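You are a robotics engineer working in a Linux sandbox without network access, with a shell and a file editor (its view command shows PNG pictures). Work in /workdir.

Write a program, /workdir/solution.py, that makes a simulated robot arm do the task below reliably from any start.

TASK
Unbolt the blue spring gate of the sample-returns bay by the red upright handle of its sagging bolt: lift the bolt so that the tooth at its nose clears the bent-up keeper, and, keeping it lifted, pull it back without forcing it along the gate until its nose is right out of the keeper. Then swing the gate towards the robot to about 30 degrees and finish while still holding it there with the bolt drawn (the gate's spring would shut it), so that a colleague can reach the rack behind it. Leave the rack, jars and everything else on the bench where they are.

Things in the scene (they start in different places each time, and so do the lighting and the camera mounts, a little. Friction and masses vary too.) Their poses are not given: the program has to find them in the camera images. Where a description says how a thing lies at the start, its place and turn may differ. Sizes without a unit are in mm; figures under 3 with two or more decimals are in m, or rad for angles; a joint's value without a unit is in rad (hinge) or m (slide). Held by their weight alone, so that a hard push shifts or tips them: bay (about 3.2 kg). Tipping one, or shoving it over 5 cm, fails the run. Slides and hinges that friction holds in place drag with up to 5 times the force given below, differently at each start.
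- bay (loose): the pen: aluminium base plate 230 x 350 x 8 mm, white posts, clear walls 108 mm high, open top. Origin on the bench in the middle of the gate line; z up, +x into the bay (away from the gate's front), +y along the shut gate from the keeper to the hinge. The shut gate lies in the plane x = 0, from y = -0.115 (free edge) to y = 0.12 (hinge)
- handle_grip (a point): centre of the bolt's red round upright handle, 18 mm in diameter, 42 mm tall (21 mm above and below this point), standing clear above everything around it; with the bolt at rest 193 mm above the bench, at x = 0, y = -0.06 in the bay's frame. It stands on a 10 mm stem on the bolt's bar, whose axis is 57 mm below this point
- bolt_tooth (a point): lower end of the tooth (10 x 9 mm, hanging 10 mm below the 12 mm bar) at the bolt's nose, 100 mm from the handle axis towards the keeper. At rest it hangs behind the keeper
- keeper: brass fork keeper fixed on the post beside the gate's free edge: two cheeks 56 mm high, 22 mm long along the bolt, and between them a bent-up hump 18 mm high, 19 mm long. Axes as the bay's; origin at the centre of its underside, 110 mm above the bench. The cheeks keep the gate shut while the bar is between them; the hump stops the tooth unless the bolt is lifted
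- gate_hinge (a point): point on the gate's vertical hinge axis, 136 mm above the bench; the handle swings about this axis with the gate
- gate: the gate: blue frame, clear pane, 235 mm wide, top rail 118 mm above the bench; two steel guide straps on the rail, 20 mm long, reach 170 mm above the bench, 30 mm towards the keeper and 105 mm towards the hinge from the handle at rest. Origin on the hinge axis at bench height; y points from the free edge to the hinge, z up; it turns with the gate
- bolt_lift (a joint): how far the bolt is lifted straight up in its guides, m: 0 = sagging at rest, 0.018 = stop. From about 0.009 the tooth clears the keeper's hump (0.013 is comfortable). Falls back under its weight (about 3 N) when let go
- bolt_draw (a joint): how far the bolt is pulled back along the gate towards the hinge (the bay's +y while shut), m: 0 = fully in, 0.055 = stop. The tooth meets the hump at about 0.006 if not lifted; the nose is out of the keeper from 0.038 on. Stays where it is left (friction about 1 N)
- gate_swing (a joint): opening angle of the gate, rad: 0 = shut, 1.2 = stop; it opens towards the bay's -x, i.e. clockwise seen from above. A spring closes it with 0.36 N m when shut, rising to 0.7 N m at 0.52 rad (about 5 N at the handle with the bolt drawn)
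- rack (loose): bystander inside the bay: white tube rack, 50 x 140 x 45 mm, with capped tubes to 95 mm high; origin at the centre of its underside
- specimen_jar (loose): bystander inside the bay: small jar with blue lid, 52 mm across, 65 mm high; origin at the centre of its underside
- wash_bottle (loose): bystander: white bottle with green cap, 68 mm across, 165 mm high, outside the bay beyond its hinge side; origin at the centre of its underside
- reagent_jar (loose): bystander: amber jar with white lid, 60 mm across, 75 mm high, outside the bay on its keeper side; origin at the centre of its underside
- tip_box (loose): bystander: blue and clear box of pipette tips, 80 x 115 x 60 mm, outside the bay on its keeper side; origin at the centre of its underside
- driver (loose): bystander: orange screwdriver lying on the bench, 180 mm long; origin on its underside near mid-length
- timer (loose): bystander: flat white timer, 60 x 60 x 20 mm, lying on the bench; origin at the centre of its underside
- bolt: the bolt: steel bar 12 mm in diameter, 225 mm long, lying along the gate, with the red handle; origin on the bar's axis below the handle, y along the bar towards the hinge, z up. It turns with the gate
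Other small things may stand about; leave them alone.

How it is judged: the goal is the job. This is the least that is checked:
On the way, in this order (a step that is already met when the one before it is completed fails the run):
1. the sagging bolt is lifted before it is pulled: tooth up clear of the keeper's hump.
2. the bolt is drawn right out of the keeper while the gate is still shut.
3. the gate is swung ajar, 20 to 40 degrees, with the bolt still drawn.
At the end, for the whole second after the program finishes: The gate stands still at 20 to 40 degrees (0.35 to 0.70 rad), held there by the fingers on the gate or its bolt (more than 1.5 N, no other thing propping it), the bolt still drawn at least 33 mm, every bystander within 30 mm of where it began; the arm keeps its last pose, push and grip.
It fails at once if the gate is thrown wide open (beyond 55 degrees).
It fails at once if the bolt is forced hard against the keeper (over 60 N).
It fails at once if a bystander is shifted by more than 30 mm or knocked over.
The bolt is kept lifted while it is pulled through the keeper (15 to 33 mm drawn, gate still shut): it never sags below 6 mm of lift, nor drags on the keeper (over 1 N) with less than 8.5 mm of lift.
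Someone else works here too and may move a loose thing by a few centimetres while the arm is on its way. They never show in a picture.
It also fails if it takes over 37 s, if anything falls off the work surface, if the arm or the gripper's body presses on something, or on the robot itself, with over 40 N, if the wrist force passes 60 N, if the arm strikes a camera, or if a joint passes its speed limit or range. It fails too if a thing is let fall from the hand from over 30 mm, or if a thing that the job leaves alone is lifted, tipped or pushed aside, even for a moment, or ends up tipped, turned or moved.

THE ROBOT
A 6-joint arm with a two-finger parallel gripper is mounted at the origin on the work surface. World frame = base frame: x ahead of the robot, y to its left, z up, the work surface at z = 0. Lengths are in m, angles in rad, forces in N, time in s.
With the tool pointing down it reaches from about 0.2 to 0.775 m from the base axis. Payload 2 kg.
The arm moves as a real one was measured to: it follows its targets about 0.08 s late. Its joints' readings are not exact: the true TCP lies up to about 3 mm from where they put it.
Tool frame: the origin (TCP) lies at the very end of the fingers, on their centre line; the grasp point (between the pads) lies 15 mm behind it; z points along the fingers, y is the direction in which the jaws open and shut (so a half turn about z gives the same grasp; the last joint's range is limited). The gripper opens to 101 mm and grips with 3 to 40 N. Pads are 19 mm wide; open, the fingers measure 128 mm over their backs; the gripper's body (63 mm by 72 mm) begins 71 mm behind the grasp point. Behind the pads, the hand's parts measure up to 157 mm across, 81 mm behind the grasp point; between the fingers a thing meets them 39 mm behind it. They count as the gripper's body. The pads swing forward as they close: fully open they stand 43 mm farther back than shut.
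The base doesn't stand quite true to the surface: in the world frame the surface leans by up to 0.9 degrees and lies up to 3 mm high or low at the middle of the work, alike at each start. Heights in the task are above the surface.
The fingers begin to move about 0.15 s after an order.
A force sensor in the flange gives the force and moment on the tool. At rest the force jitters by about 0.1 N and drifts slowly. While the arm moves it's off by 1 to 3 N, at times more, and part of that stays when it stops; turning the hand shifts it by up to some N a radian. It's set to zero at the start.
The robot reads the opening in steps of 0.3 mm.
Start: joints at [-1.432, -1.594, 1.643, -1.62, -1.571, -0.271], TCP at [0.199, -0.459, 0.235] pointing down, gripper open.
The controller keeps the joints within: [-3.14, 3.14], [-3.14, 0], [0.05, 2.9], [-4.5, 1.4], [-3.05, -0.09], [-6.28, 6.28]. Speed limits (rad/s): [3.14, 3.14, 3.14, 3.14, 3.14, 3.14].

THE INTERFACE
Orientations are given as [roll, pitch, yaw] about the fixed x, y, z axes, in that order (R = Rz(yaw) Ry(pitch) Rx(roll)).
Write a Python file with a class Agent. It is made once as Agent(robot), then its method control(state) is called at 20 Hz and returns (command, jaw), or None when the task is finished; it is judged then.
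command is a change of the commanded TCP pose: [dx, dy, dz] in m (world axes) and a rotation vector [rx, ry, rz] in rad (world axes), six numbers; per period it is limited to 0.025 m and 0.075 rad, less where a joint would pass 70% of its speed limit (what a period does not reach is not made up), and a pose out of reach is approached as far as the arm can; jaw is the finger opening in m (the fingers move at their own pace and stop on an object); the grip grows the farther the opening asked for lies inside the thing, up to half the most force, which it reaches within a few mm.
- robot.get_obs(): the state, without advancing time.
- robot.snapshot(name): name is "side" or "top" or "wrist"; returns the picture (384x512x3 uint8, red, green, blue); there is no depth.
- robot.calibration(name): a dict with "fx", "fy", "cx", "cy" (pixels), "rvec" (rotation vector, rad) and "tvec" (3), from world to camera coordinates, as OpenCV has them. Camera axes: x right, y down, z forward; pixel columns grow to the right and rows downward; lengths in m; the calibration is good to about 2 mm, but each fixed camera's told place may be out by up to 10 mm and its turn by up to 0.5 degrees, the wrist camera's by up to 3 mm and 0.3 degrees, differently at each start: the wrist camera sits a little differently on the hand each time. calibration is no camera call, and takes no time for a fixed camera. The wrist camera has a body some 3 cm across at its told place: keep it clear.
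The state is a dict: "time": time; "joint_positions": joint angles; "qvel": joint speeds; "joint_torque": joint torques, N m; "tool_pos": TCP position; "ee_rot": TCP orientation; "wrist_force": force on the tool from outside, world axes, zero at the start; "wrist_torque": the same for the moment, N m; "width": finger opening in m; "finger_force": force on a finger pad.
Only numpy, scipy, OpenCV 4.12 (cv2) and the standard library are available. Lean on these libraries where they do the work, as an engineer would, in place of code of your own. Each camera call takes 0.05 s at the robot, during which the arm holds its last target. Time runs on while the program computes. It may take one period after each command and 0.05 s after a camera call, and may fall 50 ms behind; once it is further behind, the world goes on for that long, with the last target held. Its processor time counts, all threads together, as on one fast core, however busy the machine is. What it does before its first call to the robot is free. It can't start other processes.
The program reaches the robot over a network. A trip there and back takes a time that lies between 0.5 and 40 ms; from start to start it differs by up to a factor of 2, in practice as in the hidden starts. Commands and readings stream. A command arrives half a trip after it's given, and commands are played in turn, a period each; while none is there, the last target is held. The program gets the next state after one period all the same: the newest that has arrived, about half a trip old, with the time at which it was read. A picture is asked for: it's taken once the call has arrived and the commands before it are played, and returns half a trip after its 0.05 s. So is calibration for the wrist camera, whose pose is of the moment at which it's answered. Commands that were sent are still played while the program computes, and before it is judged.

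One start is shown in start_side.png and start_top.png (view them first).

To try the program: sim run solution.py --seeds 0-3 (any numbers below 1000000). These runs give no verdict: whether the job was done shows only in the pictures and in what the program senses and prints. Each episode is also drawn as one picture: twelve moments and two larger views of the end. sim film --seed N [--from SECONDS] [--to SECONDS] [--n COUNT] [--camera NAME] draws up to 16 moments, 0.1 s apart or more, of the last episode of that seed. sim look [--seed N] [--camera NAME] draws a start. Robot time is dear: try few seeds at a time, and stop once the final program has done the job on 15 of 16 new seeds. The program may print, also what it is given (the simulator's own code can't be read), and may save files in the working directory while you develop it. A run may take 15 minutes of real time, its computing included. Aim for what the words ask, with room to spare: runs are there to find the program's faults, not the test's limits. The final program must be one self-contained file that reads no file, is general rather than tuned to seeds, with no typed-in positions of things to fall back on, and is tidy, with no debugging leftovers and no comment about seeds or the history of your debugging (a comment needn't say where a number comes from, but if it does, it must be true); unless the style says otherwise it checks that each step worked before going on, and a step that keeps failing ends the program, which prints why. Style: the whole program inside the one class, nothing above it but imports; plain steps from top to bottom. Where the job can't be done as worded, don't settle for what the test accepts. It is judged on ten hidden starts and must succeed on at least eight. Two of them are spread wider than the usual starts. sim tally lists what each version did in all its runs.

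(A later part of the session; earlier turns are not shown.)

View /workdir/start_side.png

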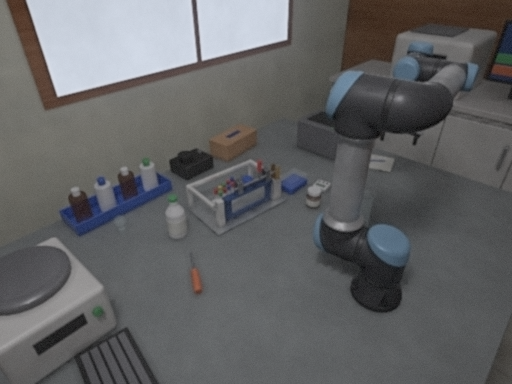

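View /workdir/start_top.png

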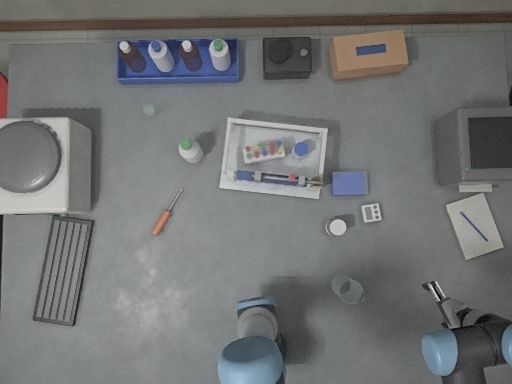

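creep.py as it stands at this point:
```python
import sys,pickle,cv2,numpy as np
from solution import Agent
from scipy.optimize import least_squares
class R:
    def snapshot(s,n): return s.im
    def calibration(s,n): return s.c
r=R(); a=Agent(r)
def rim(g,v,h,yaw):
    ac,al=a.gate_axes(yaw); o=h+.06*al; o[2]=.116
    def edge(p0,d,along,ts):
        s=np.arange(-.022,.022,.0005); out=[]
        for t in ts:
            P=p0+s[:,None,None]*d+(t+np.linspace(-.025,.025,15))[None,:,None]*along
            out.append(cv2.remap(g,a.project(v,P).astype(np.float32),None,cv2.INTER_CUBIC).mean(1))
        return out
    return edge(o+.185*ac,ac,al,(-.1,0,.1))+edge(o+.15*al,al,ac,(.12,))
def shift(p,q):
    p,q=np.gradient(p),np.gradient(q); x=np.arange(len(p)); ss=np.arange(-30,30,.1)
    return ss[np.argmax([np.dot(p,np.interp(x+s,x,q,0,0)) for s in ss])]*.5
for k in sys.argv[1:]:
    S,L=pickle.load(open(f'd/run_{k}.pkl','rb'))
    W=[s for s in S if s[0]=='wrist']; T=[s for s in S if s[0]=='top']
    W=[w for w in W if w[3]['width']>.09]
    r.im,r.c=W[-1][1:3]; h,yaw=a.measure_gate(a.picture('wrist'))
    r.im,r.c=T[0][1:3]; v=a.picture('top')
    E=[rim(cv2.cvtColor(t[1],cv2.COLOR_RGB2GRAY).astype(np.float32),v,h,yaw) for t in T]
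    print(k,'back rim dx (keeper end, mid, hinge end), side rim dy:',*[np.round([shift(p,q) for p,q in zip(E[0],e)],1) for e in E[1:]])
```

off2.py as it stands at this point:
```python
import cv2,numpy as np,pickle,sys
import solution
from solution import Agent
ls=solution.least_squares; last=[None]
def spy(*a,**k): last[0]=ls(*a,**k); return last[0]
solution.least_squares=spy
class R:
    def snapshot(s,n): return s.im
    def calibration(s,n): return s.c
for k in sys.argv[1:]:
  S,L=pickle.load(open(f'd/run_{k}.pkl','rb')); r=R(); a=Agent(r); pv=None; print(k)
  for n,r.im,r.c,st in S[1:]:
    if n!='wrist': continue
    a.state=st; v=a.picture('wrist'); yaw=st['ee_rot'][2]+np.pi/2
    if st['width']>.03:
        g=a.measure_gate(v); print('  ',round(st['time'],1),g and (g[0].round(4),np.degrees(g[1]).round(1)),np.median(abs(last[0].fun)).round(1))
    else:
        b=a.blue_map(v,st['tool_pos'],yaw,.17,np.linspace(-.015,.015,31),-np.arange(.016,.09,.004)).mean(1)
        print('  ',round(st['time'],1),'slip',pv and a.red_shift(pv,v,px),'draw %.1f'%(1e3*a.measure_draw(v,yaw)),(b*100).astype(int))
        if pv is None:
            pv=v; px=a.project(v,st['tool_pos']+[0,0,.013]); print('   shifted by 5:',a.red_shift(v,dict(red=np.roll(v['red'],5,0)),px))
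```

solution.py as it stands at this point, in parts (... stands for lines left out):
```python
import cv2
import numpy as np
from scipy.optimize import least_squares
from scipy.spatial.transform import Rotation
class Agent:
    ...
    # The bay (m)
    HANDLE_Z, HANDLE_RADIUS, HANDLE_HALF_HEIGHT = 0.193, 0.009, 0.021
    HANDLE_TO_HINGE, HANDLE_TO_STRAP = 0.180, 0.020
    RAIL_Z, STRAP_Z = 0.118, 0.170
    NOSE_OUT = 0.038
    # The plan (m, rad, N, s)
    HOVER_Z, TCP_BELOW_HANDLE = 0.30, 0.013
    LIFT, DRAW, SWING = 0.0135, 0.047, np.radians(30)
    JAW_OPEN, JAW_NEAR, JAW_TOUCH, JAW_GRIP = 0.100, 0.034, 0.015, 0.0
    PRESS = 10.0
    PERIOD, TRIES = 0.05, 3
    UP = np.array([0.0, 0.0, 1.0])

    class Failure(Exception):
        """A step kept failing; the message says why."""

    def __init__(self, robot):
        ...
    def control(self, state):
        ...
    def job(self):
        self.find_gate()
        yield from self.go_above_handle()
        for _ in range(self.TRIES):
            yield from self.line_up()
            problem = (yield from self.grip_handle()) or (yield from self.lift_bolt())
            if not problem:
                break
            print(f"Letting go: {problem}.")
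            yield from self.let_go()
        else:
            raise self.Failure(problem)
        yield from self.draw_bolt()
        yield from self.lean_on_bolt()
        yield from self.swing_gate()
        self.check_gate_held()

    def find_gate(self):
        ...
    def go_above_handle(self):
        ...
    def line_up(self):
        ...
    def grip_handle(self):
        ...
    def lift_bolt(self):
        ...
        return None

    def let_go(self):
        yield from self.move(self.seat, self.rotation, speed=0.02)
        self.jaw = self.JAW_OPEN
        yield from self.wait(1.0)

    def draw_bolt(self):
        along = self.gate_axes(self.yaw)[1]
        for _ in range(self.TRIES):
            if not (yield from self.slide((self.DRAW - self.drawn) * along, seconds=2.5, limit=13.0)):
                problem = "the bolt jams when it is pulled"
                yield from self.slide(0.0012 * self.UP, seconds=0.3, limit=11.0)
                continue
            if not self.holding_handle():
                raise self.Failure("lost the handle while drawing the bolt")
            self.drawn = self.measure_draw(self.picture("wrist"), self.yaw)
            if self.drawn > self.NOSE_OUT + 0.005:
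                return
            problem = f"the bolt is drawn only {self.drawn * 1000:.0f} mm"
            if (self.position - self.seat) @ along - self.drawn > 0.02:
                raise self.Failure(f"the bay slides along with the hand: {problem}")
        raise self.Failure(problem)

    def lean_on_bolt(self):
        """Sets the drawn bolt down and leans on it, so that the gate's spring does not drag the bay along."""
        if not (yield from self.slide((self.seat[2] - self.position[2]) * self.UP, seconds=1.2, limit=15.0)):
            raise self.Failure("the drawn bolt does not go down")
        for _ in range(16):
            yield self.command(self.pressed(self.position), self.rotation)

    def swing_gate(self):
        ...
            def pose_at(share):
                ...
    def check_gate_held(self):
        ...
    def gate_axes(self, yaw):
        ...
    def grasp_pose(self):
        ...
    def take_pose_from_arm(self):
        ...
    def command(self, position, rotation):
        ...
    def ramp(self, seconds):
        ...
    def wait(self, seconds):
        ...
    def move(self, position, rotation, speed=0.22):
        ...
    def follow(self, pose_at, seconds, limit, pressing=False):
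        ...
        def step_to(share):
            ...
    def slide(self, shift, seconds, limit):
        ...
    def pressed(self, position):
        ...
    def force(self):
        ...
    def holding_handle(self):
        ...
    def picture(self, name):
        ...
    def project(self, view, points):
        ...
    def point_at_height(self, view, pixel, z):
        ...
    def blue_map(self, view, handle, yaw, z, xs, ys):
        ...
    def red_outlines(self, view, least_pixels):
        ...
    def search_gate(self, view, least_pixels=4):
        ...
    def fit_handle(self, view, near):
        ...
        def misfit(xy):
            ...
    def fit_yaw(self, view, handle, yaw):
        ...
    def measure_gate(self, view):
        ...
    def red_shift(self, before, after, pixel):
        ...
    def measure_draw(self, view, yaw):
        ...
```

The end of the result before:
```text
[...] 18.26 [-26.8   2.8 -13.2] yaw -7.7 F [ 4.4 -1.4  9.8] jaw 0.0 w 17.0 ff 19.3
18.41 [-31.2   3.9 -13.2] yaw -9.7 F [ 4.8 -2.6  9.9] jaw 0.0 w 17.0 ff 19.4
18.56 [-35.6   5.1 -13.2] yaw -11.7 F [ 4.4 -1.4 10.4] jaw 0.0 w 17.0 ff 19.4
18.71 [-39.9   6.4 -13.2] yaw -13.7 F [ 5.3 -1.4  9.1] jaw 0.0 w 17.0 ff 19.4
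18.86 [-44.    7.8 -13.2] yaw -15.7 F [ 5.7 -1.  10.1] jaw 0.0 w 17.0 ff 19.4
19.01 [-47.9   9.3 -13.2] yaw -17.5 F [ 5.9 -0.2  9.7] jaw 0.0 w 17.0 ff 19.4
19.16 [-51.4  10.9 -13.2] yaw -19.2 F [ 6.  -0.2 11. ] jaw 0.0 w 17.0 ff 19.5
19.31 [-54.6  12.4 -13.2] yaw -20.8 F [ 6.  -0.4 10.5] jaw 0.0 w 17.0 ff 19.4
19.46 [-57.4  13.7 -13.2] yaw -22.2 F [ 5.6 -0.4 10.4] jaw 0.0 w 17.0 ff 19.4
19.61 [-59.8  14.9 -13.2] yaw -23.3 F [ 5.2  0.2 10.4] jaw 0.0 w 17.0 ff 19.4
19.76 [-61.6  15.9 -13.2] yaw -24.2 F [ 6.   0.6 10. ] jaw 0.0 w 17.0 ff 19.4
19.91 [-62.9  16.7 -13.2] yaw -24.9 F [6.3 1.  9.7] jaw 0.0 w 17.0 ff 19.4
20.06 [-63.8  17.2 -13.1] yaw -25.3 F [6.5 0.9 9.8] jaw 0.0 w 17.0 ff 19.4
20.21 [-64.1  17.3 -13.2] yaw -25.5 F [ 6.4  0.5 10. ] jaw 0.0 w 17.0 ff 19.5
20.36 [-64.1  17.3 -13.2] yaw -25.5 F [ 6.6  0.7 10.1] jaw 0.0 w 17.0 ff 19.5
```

```bash
cd /workdir; cat solution.py tail.py > inject_a.py; cat >> inject_a.py <<'E'
_A=Agent
class Agent(_A):
    n=m=0
    def measure_gate(s,v):
        r=super().measure_gate(v); s.n+=1
        return (r[0]+[-0.035,-0.03,0], r[1]+0.15) if s.n==1 else r
    def red_shift(s,*a):
        r=super().red_shift(*a); s.m+=1
        return 9 if s.m==1 else r
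E
cat solution.py tail.py > inject_b.py; cat >> inject_b.py <<'E'
_A=Agent
class Agent(_A):
    LIFT=0.0072
E
sim run inject_a.py --seeds 154 | tee o.txt; sim run inject_b.py --seeds 163 | tee -a o.txt;  python3 creep.py $(awk '$1=="log"{print $2}' o.txt)
```

```text
seed 154: ran (31.33 s)
  peaks (forces smoothed over 0.04 s; joint_speed as a share of its limit): {'wrist_N': 12.41, 'joint_speed': 0.26}
  printed:
    top [ 0.5582 -0.0406  0.193 ] 12
    3.62 gate (array([ 0.5665, -0.0429,  0.193 ]), 6.5)
    5.08 gate (array([ 0.566 , -0.0425,  0.193 ]), 6.4)
    6.04 gate (array([ 0.5663, -0.0423,  0.193 ]), 6.5)
    follow True min [ 2.4 -1.1 -4. ] max [ 3.4 -0.1  1.1] end [ 2.4 -1.  -3.5] z 13.5
    slip 0 seat [-1.  0.]
    Letting go: the handle slipped while it was lifted.
    14.49 gate (array([ 0.5663, -0.0424,  0.193 ]), 6.5)
    follow True min [ 2.6 -1.4 -4.6] max [ 3.4 -0.2  0.4] end [ 2.8 -1.1 -3.9] z 13.5
    slip 0 seat [-1.  0.]
    follow True min [ 2.3 -5.8 -4.2] max [ 3.8 -0.8 -2.7] end [ 3.1 -4.9 -3.4] z 13.5
    draw 0.04700000000000004
    follow True min [ 3.  -4.8 -3.7] max [ 3.7 -3.6  2.2] end [ 3.1 -3.7  2. ] z 0.0
    follow True min [ 0.5 -3.9  8.7] max [ 5.9 -0.7 11.1] end [ 4.7 -0.9  9.9] z -1.0
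    draw 0.04700000000000004
    Done: the gate is held at 30 degrees, the bolt drawn 47 mm.
    log 5197
seed 154 drawn, picture: /workdir/pics/film_8_154.png
1 run
seed 163: ran (15.62 s)
  peaks (forces smoothed over 0.04 s; joint_speed as a share of its limit): {'wrist_N': 6.27, 'joint_speed': 0.21}
  printed:
    top [ 0.6346 -0.1039  0.193 ] 27
    3.67 gate (array([ 0.627 , -0.1046,  0.193 ]), 22.1)
    5.12 gate (array([ 0.6273, -0.1052,  0.193 ]), 22.0)
    follow True min [ 1.7 -1.1 -4. ] max [2.6 0.3 1.8] end [ 2.  -1.  -3.5] z 7.2
    slip 0 seat [0. 0.]
    follow True min [-1.5 -6.7 -3.9] max [ 2.4 -0.9 -2.5] end [-1.  -5.8 -2.8] z 7.2
    draw 0.00800000000000001
    Stopped: the bay slides along with the hand: the bolt is drawn only 8 mm.
    log 5037
seed 163 drawn, picture: /workdir/pics/film_9_163.png
1 run
5197 back rim dx (keeper end, mid, hinge end), side rim dy: [ 0.   0.  -0.   0.5] [ 0.   0.  -0.   0.5] [ 0.  0. -0.  0.] [ 0.  0. -0.  0.]
5037 back rim dx (keeper end, mid, hinge end), side rim dy: [ 0.  0.  0. -0.]
```

```bash
cd /workdir; python3 - <<'E'
s=open('solution.py').read()
def rep(a,b):
    global s
    assert s.count(a)==1,a
    s=s.replace(a,b)
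i=s.index("    def draw_bolt(self):"); j=s.index("    def lean_on_bolt")
s=s[:i]+'''    def draw_bolt(self, goal):
        """Pulls the lifted bolt to this draw; if it catches, goes back and lifts a little higher.

        The bay can slide under less force than is safe to call a jam, so the camera judges the draw.
        """
        along = self.gate_axes(self.yaw)[1]
        pull = goal - (self.position - self.seat) @ along
        seconds = 0.5 + pull / 0.025
        for _ in range(self.TRIES):
            if (yield from self.slide(pull * along, seconds, limit=13.0)):
                if not self.holding_handle():
                    raise self.Failure("lost the handle while drawing the bolt")
                self.drawn = self.measure_draw(self.picture("wrist"), self.yaw)
                if self.drawn > goal - 0.004:
                    return
                yield from self.slide(-pull * along, seconds, limit=13.0)
            lift = self.position[2] - self.seat[2]
            yield from self.slide(min(0.0012, self.MOST_LIFT - lift) * self.UP, seconds=0.3, limit=11.0)
        raise self.Failure(f"the bolt does not come back to {goal * 1000:.0f} mm: it jams, or the bay slides with it")

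'''+s[j:]
rep("        yield from self.draw_bolt()\n","        yield from self.draw_bolt(self.TRIAL_DRAW)\n        yield from self.draw_bolt(self.DRAW)\n")
rep("    LIFT, DRAW, SWING = 0.0135, 0.047, np.radians(30)\n","    LIFT, MOST_LIFT = 0.0135, 0.016\n    TRIAL_DRAW, DRAW = 0.017, 0.047\n    SWING, PRESS = np.radians(30), 10.0\n")
rep("    PRESS = 10.0\n","")
rep("The bay can slide under less force than is safe to call a jam, so the camera judges the draw.","The bay may slide before a caught bolt shows in the force, so the camera judges the draw.")
open('solution.py','w').write(s)
E
cat solution.py tail.py > inject_b.py; cat >> inject_b.py <<'E'
_A=Agent
class Agent(_A):
    LIFT=0.0072
E
sim run inject_b.py --seeds 163 | tee o.txt;  python3 creep.py $(awk '$1=="log"{print $2}' o.txt); cat solution.py
```

```text
seed 163: ran (26.51 s)
  peaks (forces smoothed over 0.04 s; joint_speed as a share of its limit): {'wrist_N': 11.23, 'joint_speed': 0.21}
  printed:
    top [ 0.6346 -0.1039  0.193 ] 27
    3.67 gate (array([ 0.627 , -0.1046,  0.193 ]), 22.1)
    5.12 gate (array([ 0.6273, -0.1052,  0.193 ]), 22.0)
    follow True min [ 1.7 -1.1 -4. ] max [2.6 0.3 1.8] end [ 2.  -1.  -3.5] z 7.2
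    slip 0 seat [0. 0.]
    follow True min [-1.4 -6.5 -4.4] max [ 2.3 -1.  -2.4] end [-0.8 -6.  -2.8] z 7.2
    draw 0.00700000000000001
    follow True min [-2.4 -6.  -3.3] max [ 0.6  6.1 -2.3] end [ 0.3  5.4 -2.9] z 7.2
    follow True min [ 0.   5.  -3.7] max [ 0.7  5.5 -2.7] end [ 0.7  5.  -3.5] z 8.4
    follow True min [ 0.2 -2.8 -3.8] max [ 1.3  5.2 -1.2] end [ 0.8 -2.2 -1.6] z 8.4
    draw 0.016000000000000018
    follow True min [-0.  -3.2 -3.8] max [ 1.3 -1.9 -0.7] end [ 0.8 -2.7 -3.2] z 8.4
    draw 0.04600000000000004
    follow True min [-1.  -2.6 -3.5] max [ 1.1 -0.2  3.8] end [-0.9 -0.3  3.7] z 0.0
    follow True min [-2.5 -1.9  8.2] max [ 5.5  1.2 10.9] end [ 5.  -1.5 10.1] z -1.0
    draw 0.04600000000000004
    Done: the gate is held at 29 degrees, the bolt drawn 46 mm.
    log 5037
seed 163 drawn, picture: /workdir/pics/film_10_163.png
1 run
5037 back rim dx (keeper end, mid, hinge end), side rim dy: [ 0.  0.  0. -0.] [-0.5 -0.5 -0.5  2.5] [-0.5 -0.5 -0.5  2.5]
import cv2
import numpy as np
from scipy.optimize import least_squares
from scipy.spatial.transform import Rotation


class Agent:
    """Lifts and draws the bay's bolt by its red handle, then holds the gate ajar.

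    The gate's pose is the centre of the resting handle and a yaw, the heading of the bay's +x.
    The hand points down, its jaws close across the gate and its camera is on the keeper's side.
    Steps that move are generators: each yields one (command, jaw) per period.
    """

    # The bay (m)
    HANDLE_Z, HANDLE_RADIUS, HANDLE_HALF_HEIGHT = 0.193, 0.009, 0.021
    HANDLE_TO_HINGE, HANDLE_TO_STRAP = 0.180, 0.020
    RAIL_Z, STRAP_Z = 0.118, 0.170
    NOSE_OUT = 0.038
    # The plan (m, rad, N, s)
    HOVER_Z, TCP_BELOW_HANDLE = 0.30, 0.013
    LIFT, MOST_LIFT = 0.0135, 0.016
    TRIAL_DRAW, DRAW = 0.017, 0.047
    SWING, PRESS = np.radians(30), 10.0
    JAW_OPEN, JAW_NEAR, JAW_TOUCH, JAW_GRIP = 0.100, 0.034, 0.015, 0.0
    PERIOD, TRIES = 0.05, 3
    UP = np.array([0.0, 0.0, 1.0])

    class Failure(Exception):
        """A step kept failing; the message says why."""

    def __init__(self, robot):
        self.robot = robot
        self.state = None
        self.position = self.rotation = None    # the commanded TCP pose
        self.jaw = self.JAW_OPEN
        self.force_zero = np.zeros(3)
        self.handle = self.yaw = None           # the gate's pose
        self.seat = None                        # the TCP with the handle gripped and at rest
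        self.drawn = 0.0                        # the bolt's draw, as last seen
        self.steps = self.job()

    def control(self, state):
        self.state = state
        try:
            return next(self.steps, None)
        except self.Failure as why:
            print(f"Stopped: {why}.")
            return None

    # ------------------------------------------------------------------ the job

    def job(self):
        self.find_gate()
        yield from self.go_above_handle()
        for _ in range(self.TRIES):
            yield from self.line_up()
            problem = (yield from self.grip_handle()) or (yield from self.lift_bolt())
            if not problem:
                break
            print(f"Letting go: {problem}.")
            yield from self.let_go()
        else:
            raise self.Failure(problem)
        yield from self.draw_bolt(self.TRIAL_DRAW)
        yield from self.draw_bolt(self.DRAW)
        yield from self.lean_on_bolt()
        yield from self.swing_gate()
        self.check_gate_held()

    def find_gate(self):
        for _ in range(self.TRIES):
            found = self.search_gate(self.picture("top"))
            if found:
                self.handle, self.yaw = found
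                return
        raise self.Failure("the top camera shows no red handle on a blue gate")

    def go_above_handle(self):
        self.take_pose_from_arm()
        yield from self.move(np.r_[self.position[:2], self.HOVER_Z], self.rotation)
        yield from self.move(np.r_[self.handle[:2], self.HOVER_Z], self.grasp_pose()[1])

    def line_up(self):
        """Looks and moves until the hand is at the grasp pose. Wide open, the fingers clear the handle."""
        for _ in range(2 * self.TRIES):
            yield from self.wait(0.3)
            self.take_pose_from_arm()
            found = self.measure_gate(self.picture("wrist"))
            if not found:
                yield from self.move(np.r_[self.position[:2], self.HOVER_Z + 0.05], self.rotation)
                continue
            self.handle, self.yaw = found
            position, rotation = self.grasp_pose()
            there = (np.linalg.norm(position - self.position) < 0.003
                     and (rotation * self.rotation.inv()).magnitude() < np.radians(1))
            yield from self.move(position, rotation, speed=0.15)
            if there:
                return
        raise self.Failure("could not line the hand up with the handle")

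    def grip_handle(self):
        """Closes on the handle, giving way to it, and leaves the gate just off its stop. Returns any problem."""
        across = self.gate_axes(self.yaw)[0]
        self.seat = self.position
        self.jaw = self.JAW_NEAR
        yield from self.wait(1.0)
        seen = self.fit_handle(self.picture("wrist"), self.handle)
        if seen is None or np.linalg.norm(seen - self.handle) > 0.003:
            return "the handle is no longer between the fingers"

        # The gate's spring alone pulls the hand inwards with 2 to 3 N; the gate's stop pushes it outwards.
        self.force_zero = self.state["wrist_force"]
        for jaw in [*np.linspace(self.JAW_NEAR, self.JAW_TOUCH, 34), *[self.JAW_GRIP] * 10]:
            self.jaw = jaw
            inwards = self.force() @ across
            give = 0.0003 if inwards > 4.0 else -0.0003 if inwards < -1.0 else 0.0
            yield self.command(self.position + give * across, self.rotation)
        self.seat = self.position
        if not self.holding_handle():
            return f"the fingers closed to {self.state['width'] * 1000:.0f} mm, not on the handle"

        for _ in range(45):
            if self.force() @ across < -0.5:
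                break
            yield self.command(self.position + 0.00015 * across, self.rotation)
        self.seat = self.position - 0.001 * across
        yield from self.move(self.seat, self.rotation)
        yield from self.wait(0.2)
        return None

    def lift_bolt(self):
        """Raises the bolt and checks that the handle rose with the hand. Returns any problem."""
        before = self.picture("wrist")
        pixel = self.project(before, self.handle)
        if not (yield from self.slide(self.LIFT * self.UP, seconds=1.2, limit=11.0)):
            return "the bolt does not lift"
        if not self.holding_handle() or self.red_shift(before, self.picture("wrist"), pixel) > 3:
            return "the handle slipped while it was lifted"
        return None

    def let_go(self):
        yield from self.move(self.seat, self.rotation, speed=0.02)
        self.jaw = self.JAW_OPEN
        yield from self.wait(1.0)

    def draw_bolt(self, goal):
        """Pulls the lifted bolt to this draw; if it catches, goes back and lifts a little higher.

        The bay may slide before a caught bolt shows in the force, so the camera judges the draw.
        """
        along = self.gate_axes(self.yaw)[1]
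        pull = goal - (self.position - self.seat) @ along
        seconds = 0.5 + pull / 0.025
        for _ in range(self.TRIES):
            if (yield from self.slide(pull * along, seconds, limit=13.0)):
                if not self.holding_handle():
                    raise self.Failure("lost the handle while drawing the bolt")
                self.drawn = self.measure_draw(self.picture("wrist"), self.yaw)
                if self.drawn > goal - 0.004:
                    return
                yield from self.slide(-pull * along, seconds, limit=13.0)
            lift = self.position[2] - self.seat[2]
            yield from self.slide(min(0.0012, self.MOST_LIFT - lift) * self.UP, seconds=0.3, limit=11.0)
        raise self.Failure(f"the bolt does not come back to {goal * 1000:.0f} mm: it jams, or the bay slides with it")

    def lean_on_bolt(self):
        """Sets the drawn bolt down and leans on it, so that the gate's spring does not drag the bay along."""
        if not (yield from self.slide((self.seat[2] - self.position[2]) * self.UP, seconds=1.2, limit=15.0)):
            raise self.Failure("the drawn bolt does not go down")
        for _ in range(16):
            yield self.command(self.pressed(self.position), self.rotation)

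    def swing_gate(self):
        along = self.gate_axes(self.yaw)[1]
        hinge = self.position + (self.HANDLE_TO_HINGE - self.drawn) * along
        for _ in range(self.TRIES):
            lever, shut = self.position - hinge, self.rotation

            def pose_at(share):
                turn = Rotation.from_euler("z", -self.SWING * share)
                return hinge + turn.apply(lever), turn * shut

            if (yield from self.follow(pose_at, seconds=3.5, limit=15.0, pressing=True)):
                return
            yield from self.slide(0.002 * along, seconds=0.4, limit=13.0)
        raise self.Failure("the gate is blocked")

    def check_gate_held(self):
        if not self.holding_handle():
            raise self.Failure("lost the handle while swinging the gate")
        view = self.picture("wrist")
        yaw = self.yaw - self.SWING
        drawn = self.measure_draw(view, yaw)
        angle = self.yaw - self.fit_yaw(view, self.position - drawn * self.gate_axes(yaw)[1], yaw)
        result = f"the gate is held at {np.degrees(angle):.0f} degrees, the bolt drawn {drawn * 1000:.0f} mm"
        if abs(angle - self.SWING) > np.radians(5) or drawn < self.NOSE_OUT:
            raise self.Failure(f"not as planned: {result}")
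        print(f"Done: {result}.")

    # ------------------------------------------------------------------ moving and feeling

    def gate_axes(self, yaw):
        """Unit vectors across the gate (into the bay) and along it (towards the hinge)."""
        return Rotation.from_euler("z", yaw).as_matrix().T[:2]

    def grasp_pose(self):
        return (self.handle - self.TCP_BELOW_HANDLE * self.UP,
                Rotation.from_euler("xyz", [np.pi, 0, self.yaw - np.pi / 2]))

    def take_pose_from_arm(self):
        """At rest and touching nothing, the arm stands at its commanded pose."""
        self.position = np.array(self.state["tool_pos"])
        self.rotation = Rotation.from_euler("xyz", self.state["ee_rot"])

    def command(self, position, rotation):
        change = np.r_[position - self.position, (rotation * self.rotation.inv()).as_rotvec()]
        self.position, self.rotation = position, rotation
        return change, self.jaw

    def ramp(self, seconds):
        """Shares of a move, one per period, that start and stop gently."""
        periods = int(np.ceil(seconds / self.PERIOD))
        return (1 - np.cos(np.pi * np.arange(1, periods + 1) / periods)) / 2

    def wait(self, seconds):
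        for _ in range(round(seconds / self.PERIOD)):
            yield np.zeros(6), self.jaw

    def move(self, position, rotation, speed=0.22):
        start, start_rotation = self.position, self.rotation
        turn = (rotation * start_rotation.inv()).as_rotvec()
        seconds = 0.2 + max(np.linalg.norm(position - start) / speed, np.linalg.norm(turn) / 0.7)
        for share in self.ramp(seconds):
            yield self.command(start + share * (position - start),
                               Rotation.from_rotvec(share * turn) * start_rotation)

    def follow(self, pose_at, seconds, limit, pressing=False):
        """Follows a path to its end (True), or goes back if resisted with over limit N (False)."""
        def step_to(share):
            position, rotation = pose_at(share)
            return self.command(self.pressed(position) if pressing else position, rotation)

        for share in self.ramp(seconds):
            heading = pose_at(share + 0.01)[0] - pose_at(share)[0]
            if -self.force() @ heading > limit * np.linalg.norm(heading):
                for back in self.ramp(0.3 + seconds * share):
                    yield step_to(share * (1 - back))
                yield from self.wait(0.3)
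                return False
            yield step_to(share)
        yield from self.wait(0.3)
        return True

    def slide(self, shift, seconds, limit):
        start, rotation = self.position, self.rotation
        return (yield from self.follow(lambda share: (start + share * shift, rotation), seconds, limit))

    def pressed(self, position):
        """The position, at the height that brings the hand's downward push nearer to PRESS."""
        z = self.position[2] + 0.00002 * (self.force()[2] - self.PRESS)
        return np.r_[position[:2], np.clip(z, self.seat[2] - 0.005, self.seat[2] + 0.003)]

    def force(self):
        return self.state["wrist_force"] - self.force_zero

    def holding_handle(self):
        return abs(self.state["width"] - 2 * self.HANDLE_RADIUS) < 0.004 and self.state["finger_force"] > 6.0

    # ------------------------------------------------------------------ seeing

    def picture(self, name):
        """The red mask and the blueness of a fresh picture, and the camera's projection matrix."""
        image = self.robot.snapshot(name).astype(np.float32)
        told = self.robot.calibration(name)
        lens = np.array([[told["fx"], 0, told["cx"]], [0, told["fy"], told["cy"]], [0, 0, 1]])
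        pose = np.c_[Rotation.from_rotvec(told["rvec"]).as_matrix(), told["tvec"]]
        r, g, b = cv2.split(cv2.GaussianBlur(image, (0, 0), 0.7))
        brightness = r + g + b + 30
        blue = (b - r) / brightness
        return {"camera": lens @ pose,
                "red": (r - g - np.abs(g - b) > 0.05 * brightness).astype(np.uint8),
                "blue": np.clip((blue - np.median(blue[::4, ::4])) / 0.1, 0, 1)}

    def project(self, view, points):
        pixels = points @ view["camera"][:, :3].T + view["camera"][:, 3]
        return pixels[..., :2] / pixels[..., 2:]

    def point_at_height(self, view, pixel, z):
        camera = view["camera"]
        x, y, w = np.linalg.solve(np.c_[camera[:, :2], camera[:, 2] * z + camera[:, 3]], np.r_[pixel, 1])
        return np.array([x / w, y / w, z])

    def blue_map(self, view, handle, yaw, z, xs, ys):
        """Blueness on a level grid at height z, about the handle: columns across the gate, rows along it."""
        x, y = np.meshgrid(xs, ys)
        points = np.stack([handle[0] + x * np.cos(yaw) - y * np.sin(yaw),
                           handle[1] + x * np.sin(yaw) + y * np.cos(yaw),
                           np.full_like(x, z)], axis=-1)
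        return cv2.remap(view["blue"], self.project(view, points).astype(np.float32), None, cv2.INTER_LINEAR)

    def red_outlines(self, view, least_pixels):
        outlines, _ = cv2.findContours(view["red"], cv2.RETR_EXTERNAL, cv2.CHAIN_APPROX_NONE)
        return [outline[:, 0].astype(float) for outline in outlines if len(outline) >= least_pixels]

    def search_gate(self, view, least_pixels=4):
        """Rough pose of the gate: the red blob from which a narrow blue rail runs. None if there is none."""
        xs, ys = np.arange(-0.045, 0.046, 0.005), np.arange(0.015, 0.17, 0.008)
        on_rail, beside = np.abs(xs) < 0.018, np.abs(xs) > 0.032
        best_score, best = 0.12, None
        for outline in self.red_outlines(view, least_pixels):
            handle = self.point_at_height(view, outline.mean(axis=0), self.HANDLE_Z)
            for yaw in np.radians(np.arange(-75, 76, 3)):
                blue = self.blue_map(view, handle, yaw, self.RAIL_Z, xs, ys)
                score = np.minimum(blue[:, on_rail].mean(axis=1), 0.5).mean() - blue[:, beside].mean()
                if score > best_score:
                    best_score, best = score, (handle, yaw)
        return best

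    def fit_handle(self, view, near):
        """Centre of the handle, at the height of near, from the red outline nearest to it. None if it misfits."""
        outlines = self.red_outlines(view, 40)
        if not outlines:
            return None
        pixel = self.project(view, near)
        outline = min(outlines, key=lambda points: np.linalg.norm(points.mean(axis=0) - pixel))
        angles = np.linspace(0, 2 * np.pi, 36, endpoint=False)
        circle = np.c_[np.cos(angles), np.sin(angles)]
        rims = np.vstack([np.c_[self.HANDLE_RADIUS * circle, np.full(len(circle), z)]
                          for z in (-self.HANDLE_HALF_HEIGHT, self.HANDLE_HALF_HEIGHT)])
        extents = (outline @ circle.T).max(axis=0)

        def misfit(xy):
            return (self.project(view, np.r_[xy, near[2]] + rims) @ circle.T).max(axis=0) - extents

        fit = least_squares(misfit, near[:2], x_scale=0.001)
        return np.r_[fit.x, near[2]] if np.median(np.abs(fit.fun)) < 7.0 else None

    def fit_yaw(self, view, handle, yaw):
        """The yaw near a guess at which the rail's edges line up most sharply."""
        xs, ys = np.arange(-0.03, 0.03, 0.0005), np.arange(-0.05, 0.17, 0.003)
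        for span, count in ((14.0, 29), (1.0, 21)):
            yaws = yaw + np.radians(np.linspace(-span, span, count))
            profiles = [self.blue_map(view, handle, a, self.RAIL_Z, xs, ys).mean(axis=0) for a in yaws]
            yaw = yaws[np.argmax(np.sum(np.diff(profiles) ** 2, axis=1))]
        return yaw

    def measure_gate(self, view):
        """Exact pose of the shut gate in a wrist picture, or None."""
        rough = self.search_gate(view, least_pixels=40)
        handle = self.fit_handle(view, rough[0]) if rough else None
        return None if handle is None else (handle, self.fit_yaw(view, handle, rough[1]))

    def red_shift(self, before, after, pixel):
        """By how many rows the red shape about a pixel has moved. A row is about 1 mm of slip in the grip."""
        centre, reach = tuple(pixel), 15
        shape = cv2.getRectSubPix(before["red"] * 255, (50, 110), centre)
        area = cv2.getRectSubPix(after["red"] * 255, (56, 110 + 2 * reach), centre)
        best_row = cv2.minMaxLoc(cv2.matchTemplate(area, shape, cv2.TM_SQDIFF))[2][1]
        return abs(best_row - reach)

    def measure_draw(self, view, yaw):
        """How far the gripped bolt is drawn: from the length of blue rail up to the keeper-side strap."""
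        gaps = np.arange(0.016, 0.11, 0.0005)
        blue = self.blue_map(view, self.state["tool_pos"], yaw, self.STRAP_Z, np.linspace(-0.015, 0.015, 31), -gaps)
        strap = np.lib.stride_tricks.sliding_window_view(blue.mean(axis=1) < 0.22, 20).all(axis=1)
        return gaps[np.argmax(strap)] - self.HANDLE_TO_STRAP
```

```bash
cd /workdir; sim run solution.py --seeds 2000-2007
```

```text
seed 2000: ran (25.72 s)
  peaks (forces smoothed over 0.04 s; joint_speed as a share of its limit): {'wrist_N': 1.24, 'joint_speed': 0.25}
  printed:
    Letting go: the handle is no longer between the fingers.
    Letting go: the handle is no longer between the fingers.
    Letting go: the handle is no longer between the fingers.
    Stopped: the handle is no longer between the fingers.
seed 2001: ran (22.55 s, 0.06 s of it while the program computed)
  peaks (forces smoothed over 0.04 s; joint_speed as a share of its limit): {'wrist_N': 12.33, 'joint_speed': 0.27}
  printed:
    Done: the gate is held at 30 degrees, the bolt drawn 52 mm.
seed 2002: ran (23.46 s)
  peaks (forces smoothed over 0.04 s; joint_speed as a share of its limit): {'wrist_N': 11.84, 'joint_speed': 0.28}
  printed:
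    Done: the gate is held at 29 degrees, the bolt drawn 49 mm.
seed 2003: ran (22.82 s, 0.1 s of it while the program computed)
  peaks (forces smoothed over 0.04 s; joint_speed as a share of its limit): {'wrist_N': 12.31, 'joint_speed': 0.25}
  printed:
    Done: the gate is held at 30 degrees, the bolt drawn 48 mm.
seed 2004: ran (22.71 s)
  peaks (forces smoothed over 0.04 s; joint_speed as a share of its limit): {'wrist_N': 11.88, 'joint_speed': 0.23}
  printed:
    Done: the gate is held at 30 degrees, the bolt drawn 50 mm.
seed 2005: ran (23.1 s)
  peaks (forces smoothed over 0.04 s; joint_speed as a share of its limit): {'wrist_N': 11.4, 'joint_speed': 0.23}
  printed:
    Done: the gate is held at 30 degrees, the bolt drawn 48 mm.
seed 2006: ran (22.68 s)
  peaks (forces smoothed over 0.04 s; joint_speed as a share of its limit): {'wrist_N': 12.34, 'joint_speed': 0.24}
  printed:
    Done: the gate is held at 30 degrees, the bolt drawn 50 mm.
seed 2007: ran (23.22 s)
  peaks (forces smoothed over 0.04 s; joint_speed as a share of its limit): {'wrist_N': 12.09, 'joint_speed': 0.24}
  printed:
    Done: the gate is held at 30 degrees, the bolt drawn 50 mm.
seed 2000 drawn, picture: /workdir/pics/film_18_2000.png
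seed 2001 drawn, picture: /workdir/pics/film_18_2001.png
seed 2002 drawn, picture: /workdir/pics/film_18_2002.png
seed 2003 drawn, picture: /workdir/pics/film_18_2003.png
seed 2004 drawn, picture: /workdir/pics/film_18_2004.png
seed 2005 drawn, picture: /workdir/pics/film_18_2005.png
seed 2006 drawn, picture: /workdir/pics/film_18_2006.png
seed 2007 drawn, picture: /workdir/pics/film_18_2007.png
8 run
```

```bash
cd /workdir; cat solution.py tail.py > dev.py; cat >> dev.py <<'E'
Agent.TRIES=1
E
sim run dev.py --seeds 2000 | tee o.txt; k=$(awk '$1=="log"{print $2}' o.txt); python3 off2.py $k; python3 - <<E
import pickle,cv2,numpy as np
from solution import Agent
S,L=pickle.load(open('d/run_$k.pkl','rb'))
class R:
    def snapshot(s,n): return s.im
    def calibration(s,n): return s.c
r=R(); a=Agent(r); o=[]
for n,r.im,r.c,st in S[1:4]:
    v=a.picture(n); o.append(np.vstack([r.im[...,::-1],cv2.cvtColor(v['red']*255,8)]))
cv2.imwrite('m.png',np.hstack(o))
E
```

View /workdir/m.png

```text
seed 2000: ran (7.27 s)
  peaks (forces smoothed over 0.04 s; joint_speed as a share of its limit): {'wrist_N': 1.24, 'joint_speed': 0.25}
  printed:
    top [0.6143 0.0592 0.193 ] 18
    4.12 gate (array([0.6076, 0.0552, 0.193 ]), 12.5)
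    5.58 gate (array([0.6085, 0.0582, 0.193 ]), 12.6)
    Stopped: could not line the hand up with the handle.
    log 5186
seed 2000 drawn, picture: /workdir/pics/film_19_2000.png
1 run
5186
   4.1 (array([0.6076, 0.0552, 0.193 ]), np.float64(12.5)) 2.2
   5.6 (array([0.6085, 0.0582, 0.193 ]), np.float64(12.6)) 5.7
```

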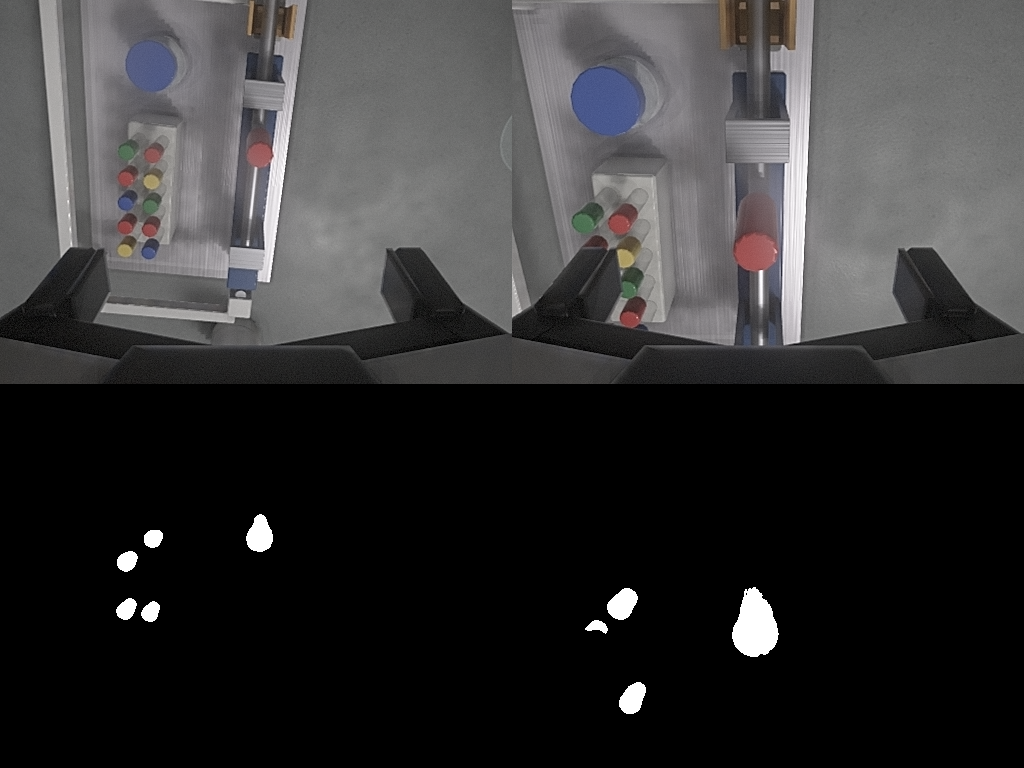

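```bash
cd /workdir; for s in 2000 2001 2002 2003 2004 2005 2006 2007 24 168 154 163; do f=$(sim film --seed $s --from 6.9 --to 22 --n 4 --camera wrist | awk '{print $2}'); cp $f d/w_$s.png; done; python3 - <<'E'
import cv2,numpy as np,glob
rows=[]
for f in sorted(glob.glob('d/w_*.png')):
    im=cv2.imread(f); 
    tiles=[im[y:y+450,x:x+600] for y in range(0,im.shape[0]-449,450) for x in range(0,im.shape[1]-599,600)] or [im]
    row=[]
    for t in (tiles[0],tiles[-1]):
        t=cv2.resize(t,(512,384),interpolation=cv2.INTER_AREA); b,g,r=cv2.split(cv2.GaussianBlur(t.astype(np.float32),(0,0),.7)); s=r+g+b+30
        red=(r-g-abs(g-b))/s; bl=(b-r)/s; bl=np.clip((bl-np.median(bl))/.1,0,1)
        vis=np.dstack([bl*255,(red>.1)*200,(red>.05)*155+(red>.025)*100]).astype(np.uint8)
        row+= [t[:300,195:300],vis[:300,195:300]]
    row=np.hstack(row); cv2.putText(row,f[4:-4],(0,12),0,.45,(0,255,255)); rows.append(row)
print(im.shape)
cv2.imwrite('m.png',np.vstack([np.hstack(rows[i:i+4]) for i in range(0,12,4)]))
E
```

View /workdir/m.png

```text
(900, 1200, 3)
```

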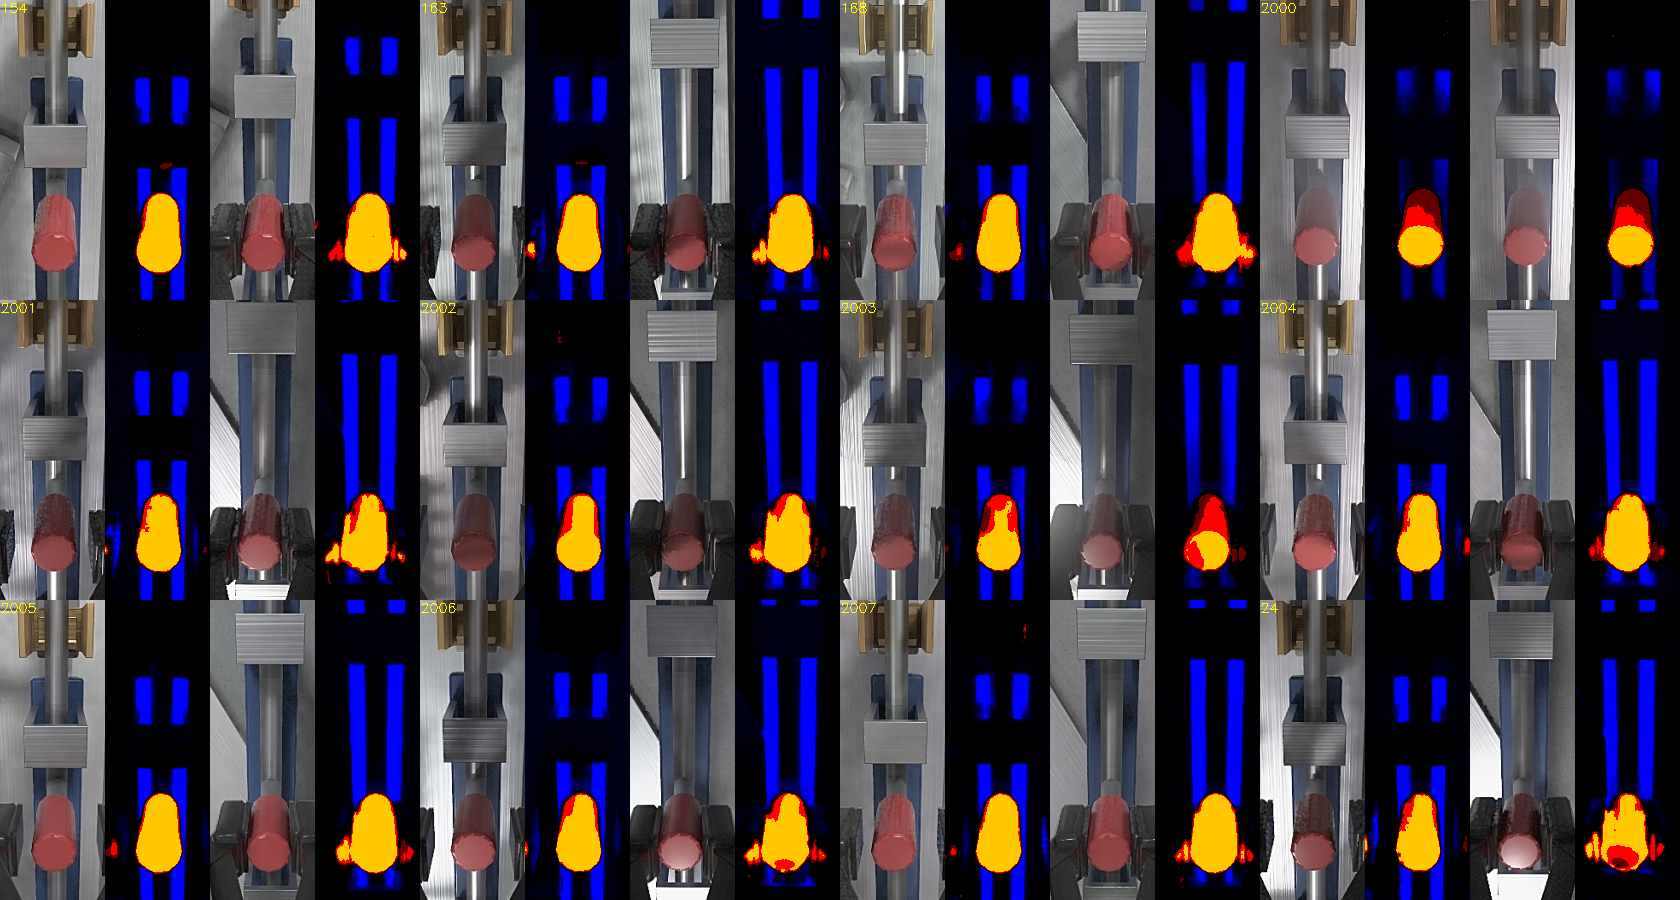

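```bash
cd /workdir; python3 - <<'E'
s=open('solution.py').read()
def rep(a,b):
    global s
    assert s.count(a)==1,a
    s=s.replace(a,b)
def between(a,b,new):
    global s
    i=s.index(a); j=s.index(b,i) if b else len(s)
    s=s[:i]+new+s[j:]
between("    def fit_handle(","    def fit_yaw",'''    def fit_handle(self, view, near):
        """Centre of the handle, from the red outline nearest to a point; None if it is not the handle's size.

        Only the rim of the top face counts, as glare can wash out the handle's side.
        """
        outlines = self.red_outlines(view, 40)
        if not outlines:
            return None
        pixel = self.project(view, near)
        outline = min(outlines, key=lambda points: np.linalg.norm(points.mean(axis=0) - pixel))
        angles = np.linspace(0, 2 * np.pi, 48, endpoint=False)
        circle = np.c_[np.cos(angles), np.sin(angles)]
        rim = np.c_[self.HANDLE_RADIUS * circle, np.full(len(circle), self.HANDLE_HALF_HEIGHT)]
        rim_pixels = self.project(view, near + rim)
        directions = circle[circle @ (rim_pixels.mean(axis=0) - pixel) >= 0]
        extents = (outline @ directions.T).max(axis=0)

        def misfit(xy):
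            return (self.project(view, np.r_[xy, near[2]] + rim) @ directions.T).max(axis=0) - extents

        fit = least_squares(misfit, near[:2], x_scale=0.001)
        diameter = np.ptp(rim_pixels[:, 0])
        return np.r_[fit.x, near[2]] if np.abs(fit.fun).mean() < 0.08 * diameter else None

''')
between("    def red_shift(",None,'''    def handle_edge_row(self, view, pixel):
        """Picture row of the far edge of the handle seen about a pixel. A row is about 1 mm of slip in the grip."""
        strip = cv2.getRectSubPix(view["red"], (21, 141), tuple(np.round(pixel)))
        rows = np.flatnonzero(strip.sum(axis=1) >= 5)
        return rows[-1] if len(rows) else np.nan

    def measure_draw(self, view, yaw):
        """How far the gripped bolt is drawn.

        The rail shows as a blue stripe on each side of the bar, from the hand up to the keeper-side strap.
        """
        gaps = np.arange(0.016, 0.11, 0.0005)
        blue = self.blue_map(view, self.state["tool_pos"], yaw, self.STRAP_Z, np.linspace(-0.012, 0.012, 25), -gaps)
        plain = np.ptp(np.percentile(blue, [15, 80], axis=1), axis=0) < 0.15
        strap = np.lib.stride_tricks.sliding_window_view(plain, 20).all(axis=1)
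        return gaps[np.argmax(strap)] - self.HANDLE_TO_STRAP
''')
rep('''        if not self.holding_handle() or self.red_shift(before, self.picture("wrist"), pixel) > 3:
            return "the handle slipped while it was lifted"
        return None
''','''        slip = self.handle_edge_row(self.picture("wrist"), pixel) - self.handle_edge_row(before, pixel)
        return None if self.holding_handle() and abs(slip) <= 4 else "the handle slipped while it was lifted"
''')
rep("blue[::4, ::4])) / 0.1,","blue[::4, ::4])) / 0.08,")
rep("> 0.05 * brightness","> 0.04 * brightness")
rep("best_score, best = 0.12, None","best_score, best = 0.07, None")
open('solution.py','w').write(s)
t=open('tail.py').read()
t=t.replace("def red_shift(s,*a)","def handle_edge_row(s,*a)").replace("super().red_shift","super().handle_edge_row").replace("'slip'","'edge'")
open('tail.py','w').write(t)
E
cat > off2.py <<'E'
import cv2,numpy as np,pickle,sys,glob
import solution
from solution import Agent
ls=solution.least_squares; last=[None]
def spy(*a,**k): last[0]=ls(*a,**k); return last[0]
solution.least_squares=spy
class R:
    def snapshot(s,n): return s.im
    def calibration(s,n): return s.c
rng=np.random.default_rng(0)
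def veil(im,k):
    if not k: return im
    return np.clip(255*(((im/255.)**2.2+k)/(1+k))**(1/2.2)+rng.normal(0,1.5,im.shape),0,255).astype(np.uint8)
for f in sorted(glob.glob('d/run_*.pkl')):
  S,L=pickle.load(open(f,'rb')); r=R(); a=Agent(r); print(f)
  for k in (0,.04,.1):
    o=[]; px=None
    for n,im,r.c,st in S[1:]:
      if n!='wrist': continue
      r.im=veil(im,k); a.state=st; v=a.picture('wrist'); yaw=st['ee_rot'][2]+np.pi/2
      if st['width']>.03:
        g=a.measure_gate(v); o.append('None' if not g else '(%.1f %.1f %.1f° m%.1f)'%(*g[0][:2]*1e3,np.degrees(g[1]),abs(last[0].fun).mean()))
      else:
        if px is None: px=a.project(v,st['tool_pos']+[0,0,.013])
        o.append('e%s d%.0f'%(a.handle_edge_row(v,px),1e3*a.measure_draw(v,yaw)))
    print('  ',k,' '.join(o))
E
python3 off2.py; python3 off.py | head -12
```

```text
d/run_0.pkl
   0 (576.2 -208.2 -24.5° m0.3) (576.0 -208.6 -24.4° m0.7) (576.0 -208.8 -24.4° m0.7) (576.0 -208.9 -24.4° m0.8) e112 d5 e112 d5 e112 d49 e111 d49
   0.04 (575.9 -208.4 -24.5° m0.3) (576.0 -208.8 -24.4° m0.7) (575.9 -208.9 -24.4° m0.7) (576.0 -209.1 -24.5° m0.8) e112 d5 e112 d5 e111 d49 e111 d49
   0.1 (575.8 -208.7 -24.5° m0.4) (575.8 -208.9 -24.4° m0.8) (575.8 -209.1 -24.4° m0.7) (575.8 -209.1 -24.5° m1.0) e111 d5 e111 d5 e111 d49 e110 d49
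d/run_4980.pkl
   0 (594.3 -79.3 4.5° m0.3) (594.4 -78.9 4.5° m0.6) (594.4 -79.1 4.4° m0.5) e113 d4 e113 d4 e112 d51 e113 d51
   0.04 (594.3 -79.6 4.5° m0.3) (594.4 -79.2 4.5° m0.6) (594.3 -79.2 4.4° m0.5) e113 d4 e113 d4 e112 d51 e113 d51
   0.1 (594.4 -80.0 4.5° m0.3) (594.4 -79.4 4.4° m0.5) (594.4 -79.5 4.4° m0.5) e112 d4 e112 d4 e112 d51 e112 d51
d/run_5037.pkl
   0 (627.6 -105.4 22.1° m0.3) (627.7 -106.1 22.0° m0.5) (627.6 -106.2 22.0° m0.5) e112 d3 e112 d3 e112 d8 e111 d17 e114 d47 e112 d47
   0.04 (627.9 -105.6 22.2° m0.4) (627.7 -106.2 22.1° m0.5) (627.7 -106.3 22.0° m0.6) e111 d3 e112 d3 e111 d8 e111 d17 e112 d46 e112 d46
   0.1 (628.0 -106.1 22.2° m0.4) (627.8 -106.3 22.0° m0.6) (627.8 -106.5 22.0° m0.8) e111 d3 e111 d3 e111 d8 e111 d17 e111 d46 e111 d46
d/run_5049.pkl
   0 (546.2 -129.5 19.2° m0.2) (546.3 -129.6 19.4° m0.4) (546.3 -129.7 19.3° m0.4) e113 d2 e113 d2 e113 d49 e113 d49
   0.04 (546.2 -129.7 19.3° m0.2) (546.3 -129.7 19.4° m0.4) (546.3 -129.8 19.5° m0.4) e113 d2 e112 d2 e112 d49 e112 d49
   0.1 (546.4 -130.1 19.3° m0.3) (546.3 -130.0 19.4° m0.4) (546.3 -130.0 19.4° m0.6) e112 d2 e112 d2 e112 d49 e111 d49
d/run_5186.pkl
   0 (608.5 53.9 12.4° m0.2) (608.8 54.9 12.5° m0.4)
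   0.04 (608.5 53.4 12.5° m0.2) (608.7 54.6 12.6° m0.4)
   0.1 (608.6 53.2 12.4° m0.4) (608.7 54.4 12.4° m0.6)
d/run_5197.pkl
   0 (566.6 -43.1 6.5° m0.2) (566.1 -42.7 6.4° m0.2) (566.5 -42.7 6.5° m0.4) (566.5 -42.7 6.5° m0.5) e113 d2 e113 d2 (566.5 -42.8 6.5° m0.5) (566.5 -42.7 6.5° m0.5) e113 d1 e113 d2 e113 d48 e115 d48
   0.04 (566.5 -43.4 6.4° m0.3) (566.1 -43.0 6.3° m0.2) (566.5 -43.0 6.5° m0.4) (566.5 -42.9 6.5° m0.5) e113 d1 e113 d2 (566.5 -43.1 6.5° m0.5) (566.5 -42.9 6.5° m0.4) e113 d1 e113 d1 e113 d48 e114 d48
   0.1 (566.5 -43.8 6.4° m0.4) (566.1 -43.2 6.3° m0.2) (566.5 -43.2 6.5° m0.6) (566.5 -43.2 6.5° m0.6) e112 d1 e112 d1 (566.5 -43.3 6.6° m0.6) (566.5 -43.2 6.5° m0.6) e113 d1 e113 d1 e112 d48 e113 d48
d/run_5209.pkl
   0 (550.9 4.9 25.2° m0.4) (551.1 4.4 25.1° m0.7) (551.1 4.5 25.1° m0.7) e111 d3 e111 d3 e112 d49 e112 d49
   0.04 (551.1 4.7 25.3° m0.5) (551.1 4.3 25.1° m0.8) (551.2 4.2 25.1° m0.9) e110 d3 e110 d3 e112 d49 e111 d49
   0.1 (551.4 4.3 25.3° m0.7) None None e110 d2 e110 d3 e111 d49 e110 d49
d/run_5376.pkl
   0 (590.5 -96.8 3.8° m0.3) (591.1 -96.8 3.8° m0.5) (591.1 -96.7 3.8° m0.7) e112 d3 e112 d3 e112 d49 e113 d49
   0.04 (590.5 -97.1 3.7° m0.2) (591.1 -97.0 3.8° m0.7) (591.0 -96.9 3.8° m0.7) e111 d3 e111 d3 e111 d49 e112 d49
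   0.1 (590.4 -97.2 3.8° m0.3) (591.1 -97.4 3.9° m0.8) (591.0 -97.2 3.9° m1.0) e111 d3 e111 d3 e111 d49 e111 d48
seed score second yaw x y npx red
[ 10.      0.257   0.063 -21.      0.462  -0.185  15.      0.106]
[179.      0.475   0.283  30.      0.643   0.118  26.      0.216]
1 1
[[ 14.      0.257   0.109  21.      0.631  -0.05   19.      0.139]
 [114.      0.294   0.094  24.      0.606  -0.1    21.      0.169]
 [100.      0.295   0.283   9.      0.581   0.043  19.      0.131]]
2 -1
[[100.      0.295   0.283   9.      0.581   0.043  19.      0.131]
 [135.      0.443   0.283   6.      0.556  -0.138  23.      0.183]
 [123.      0.402   0.274  12.      0.594  -0.099  23.      0.216]]
7 1
```

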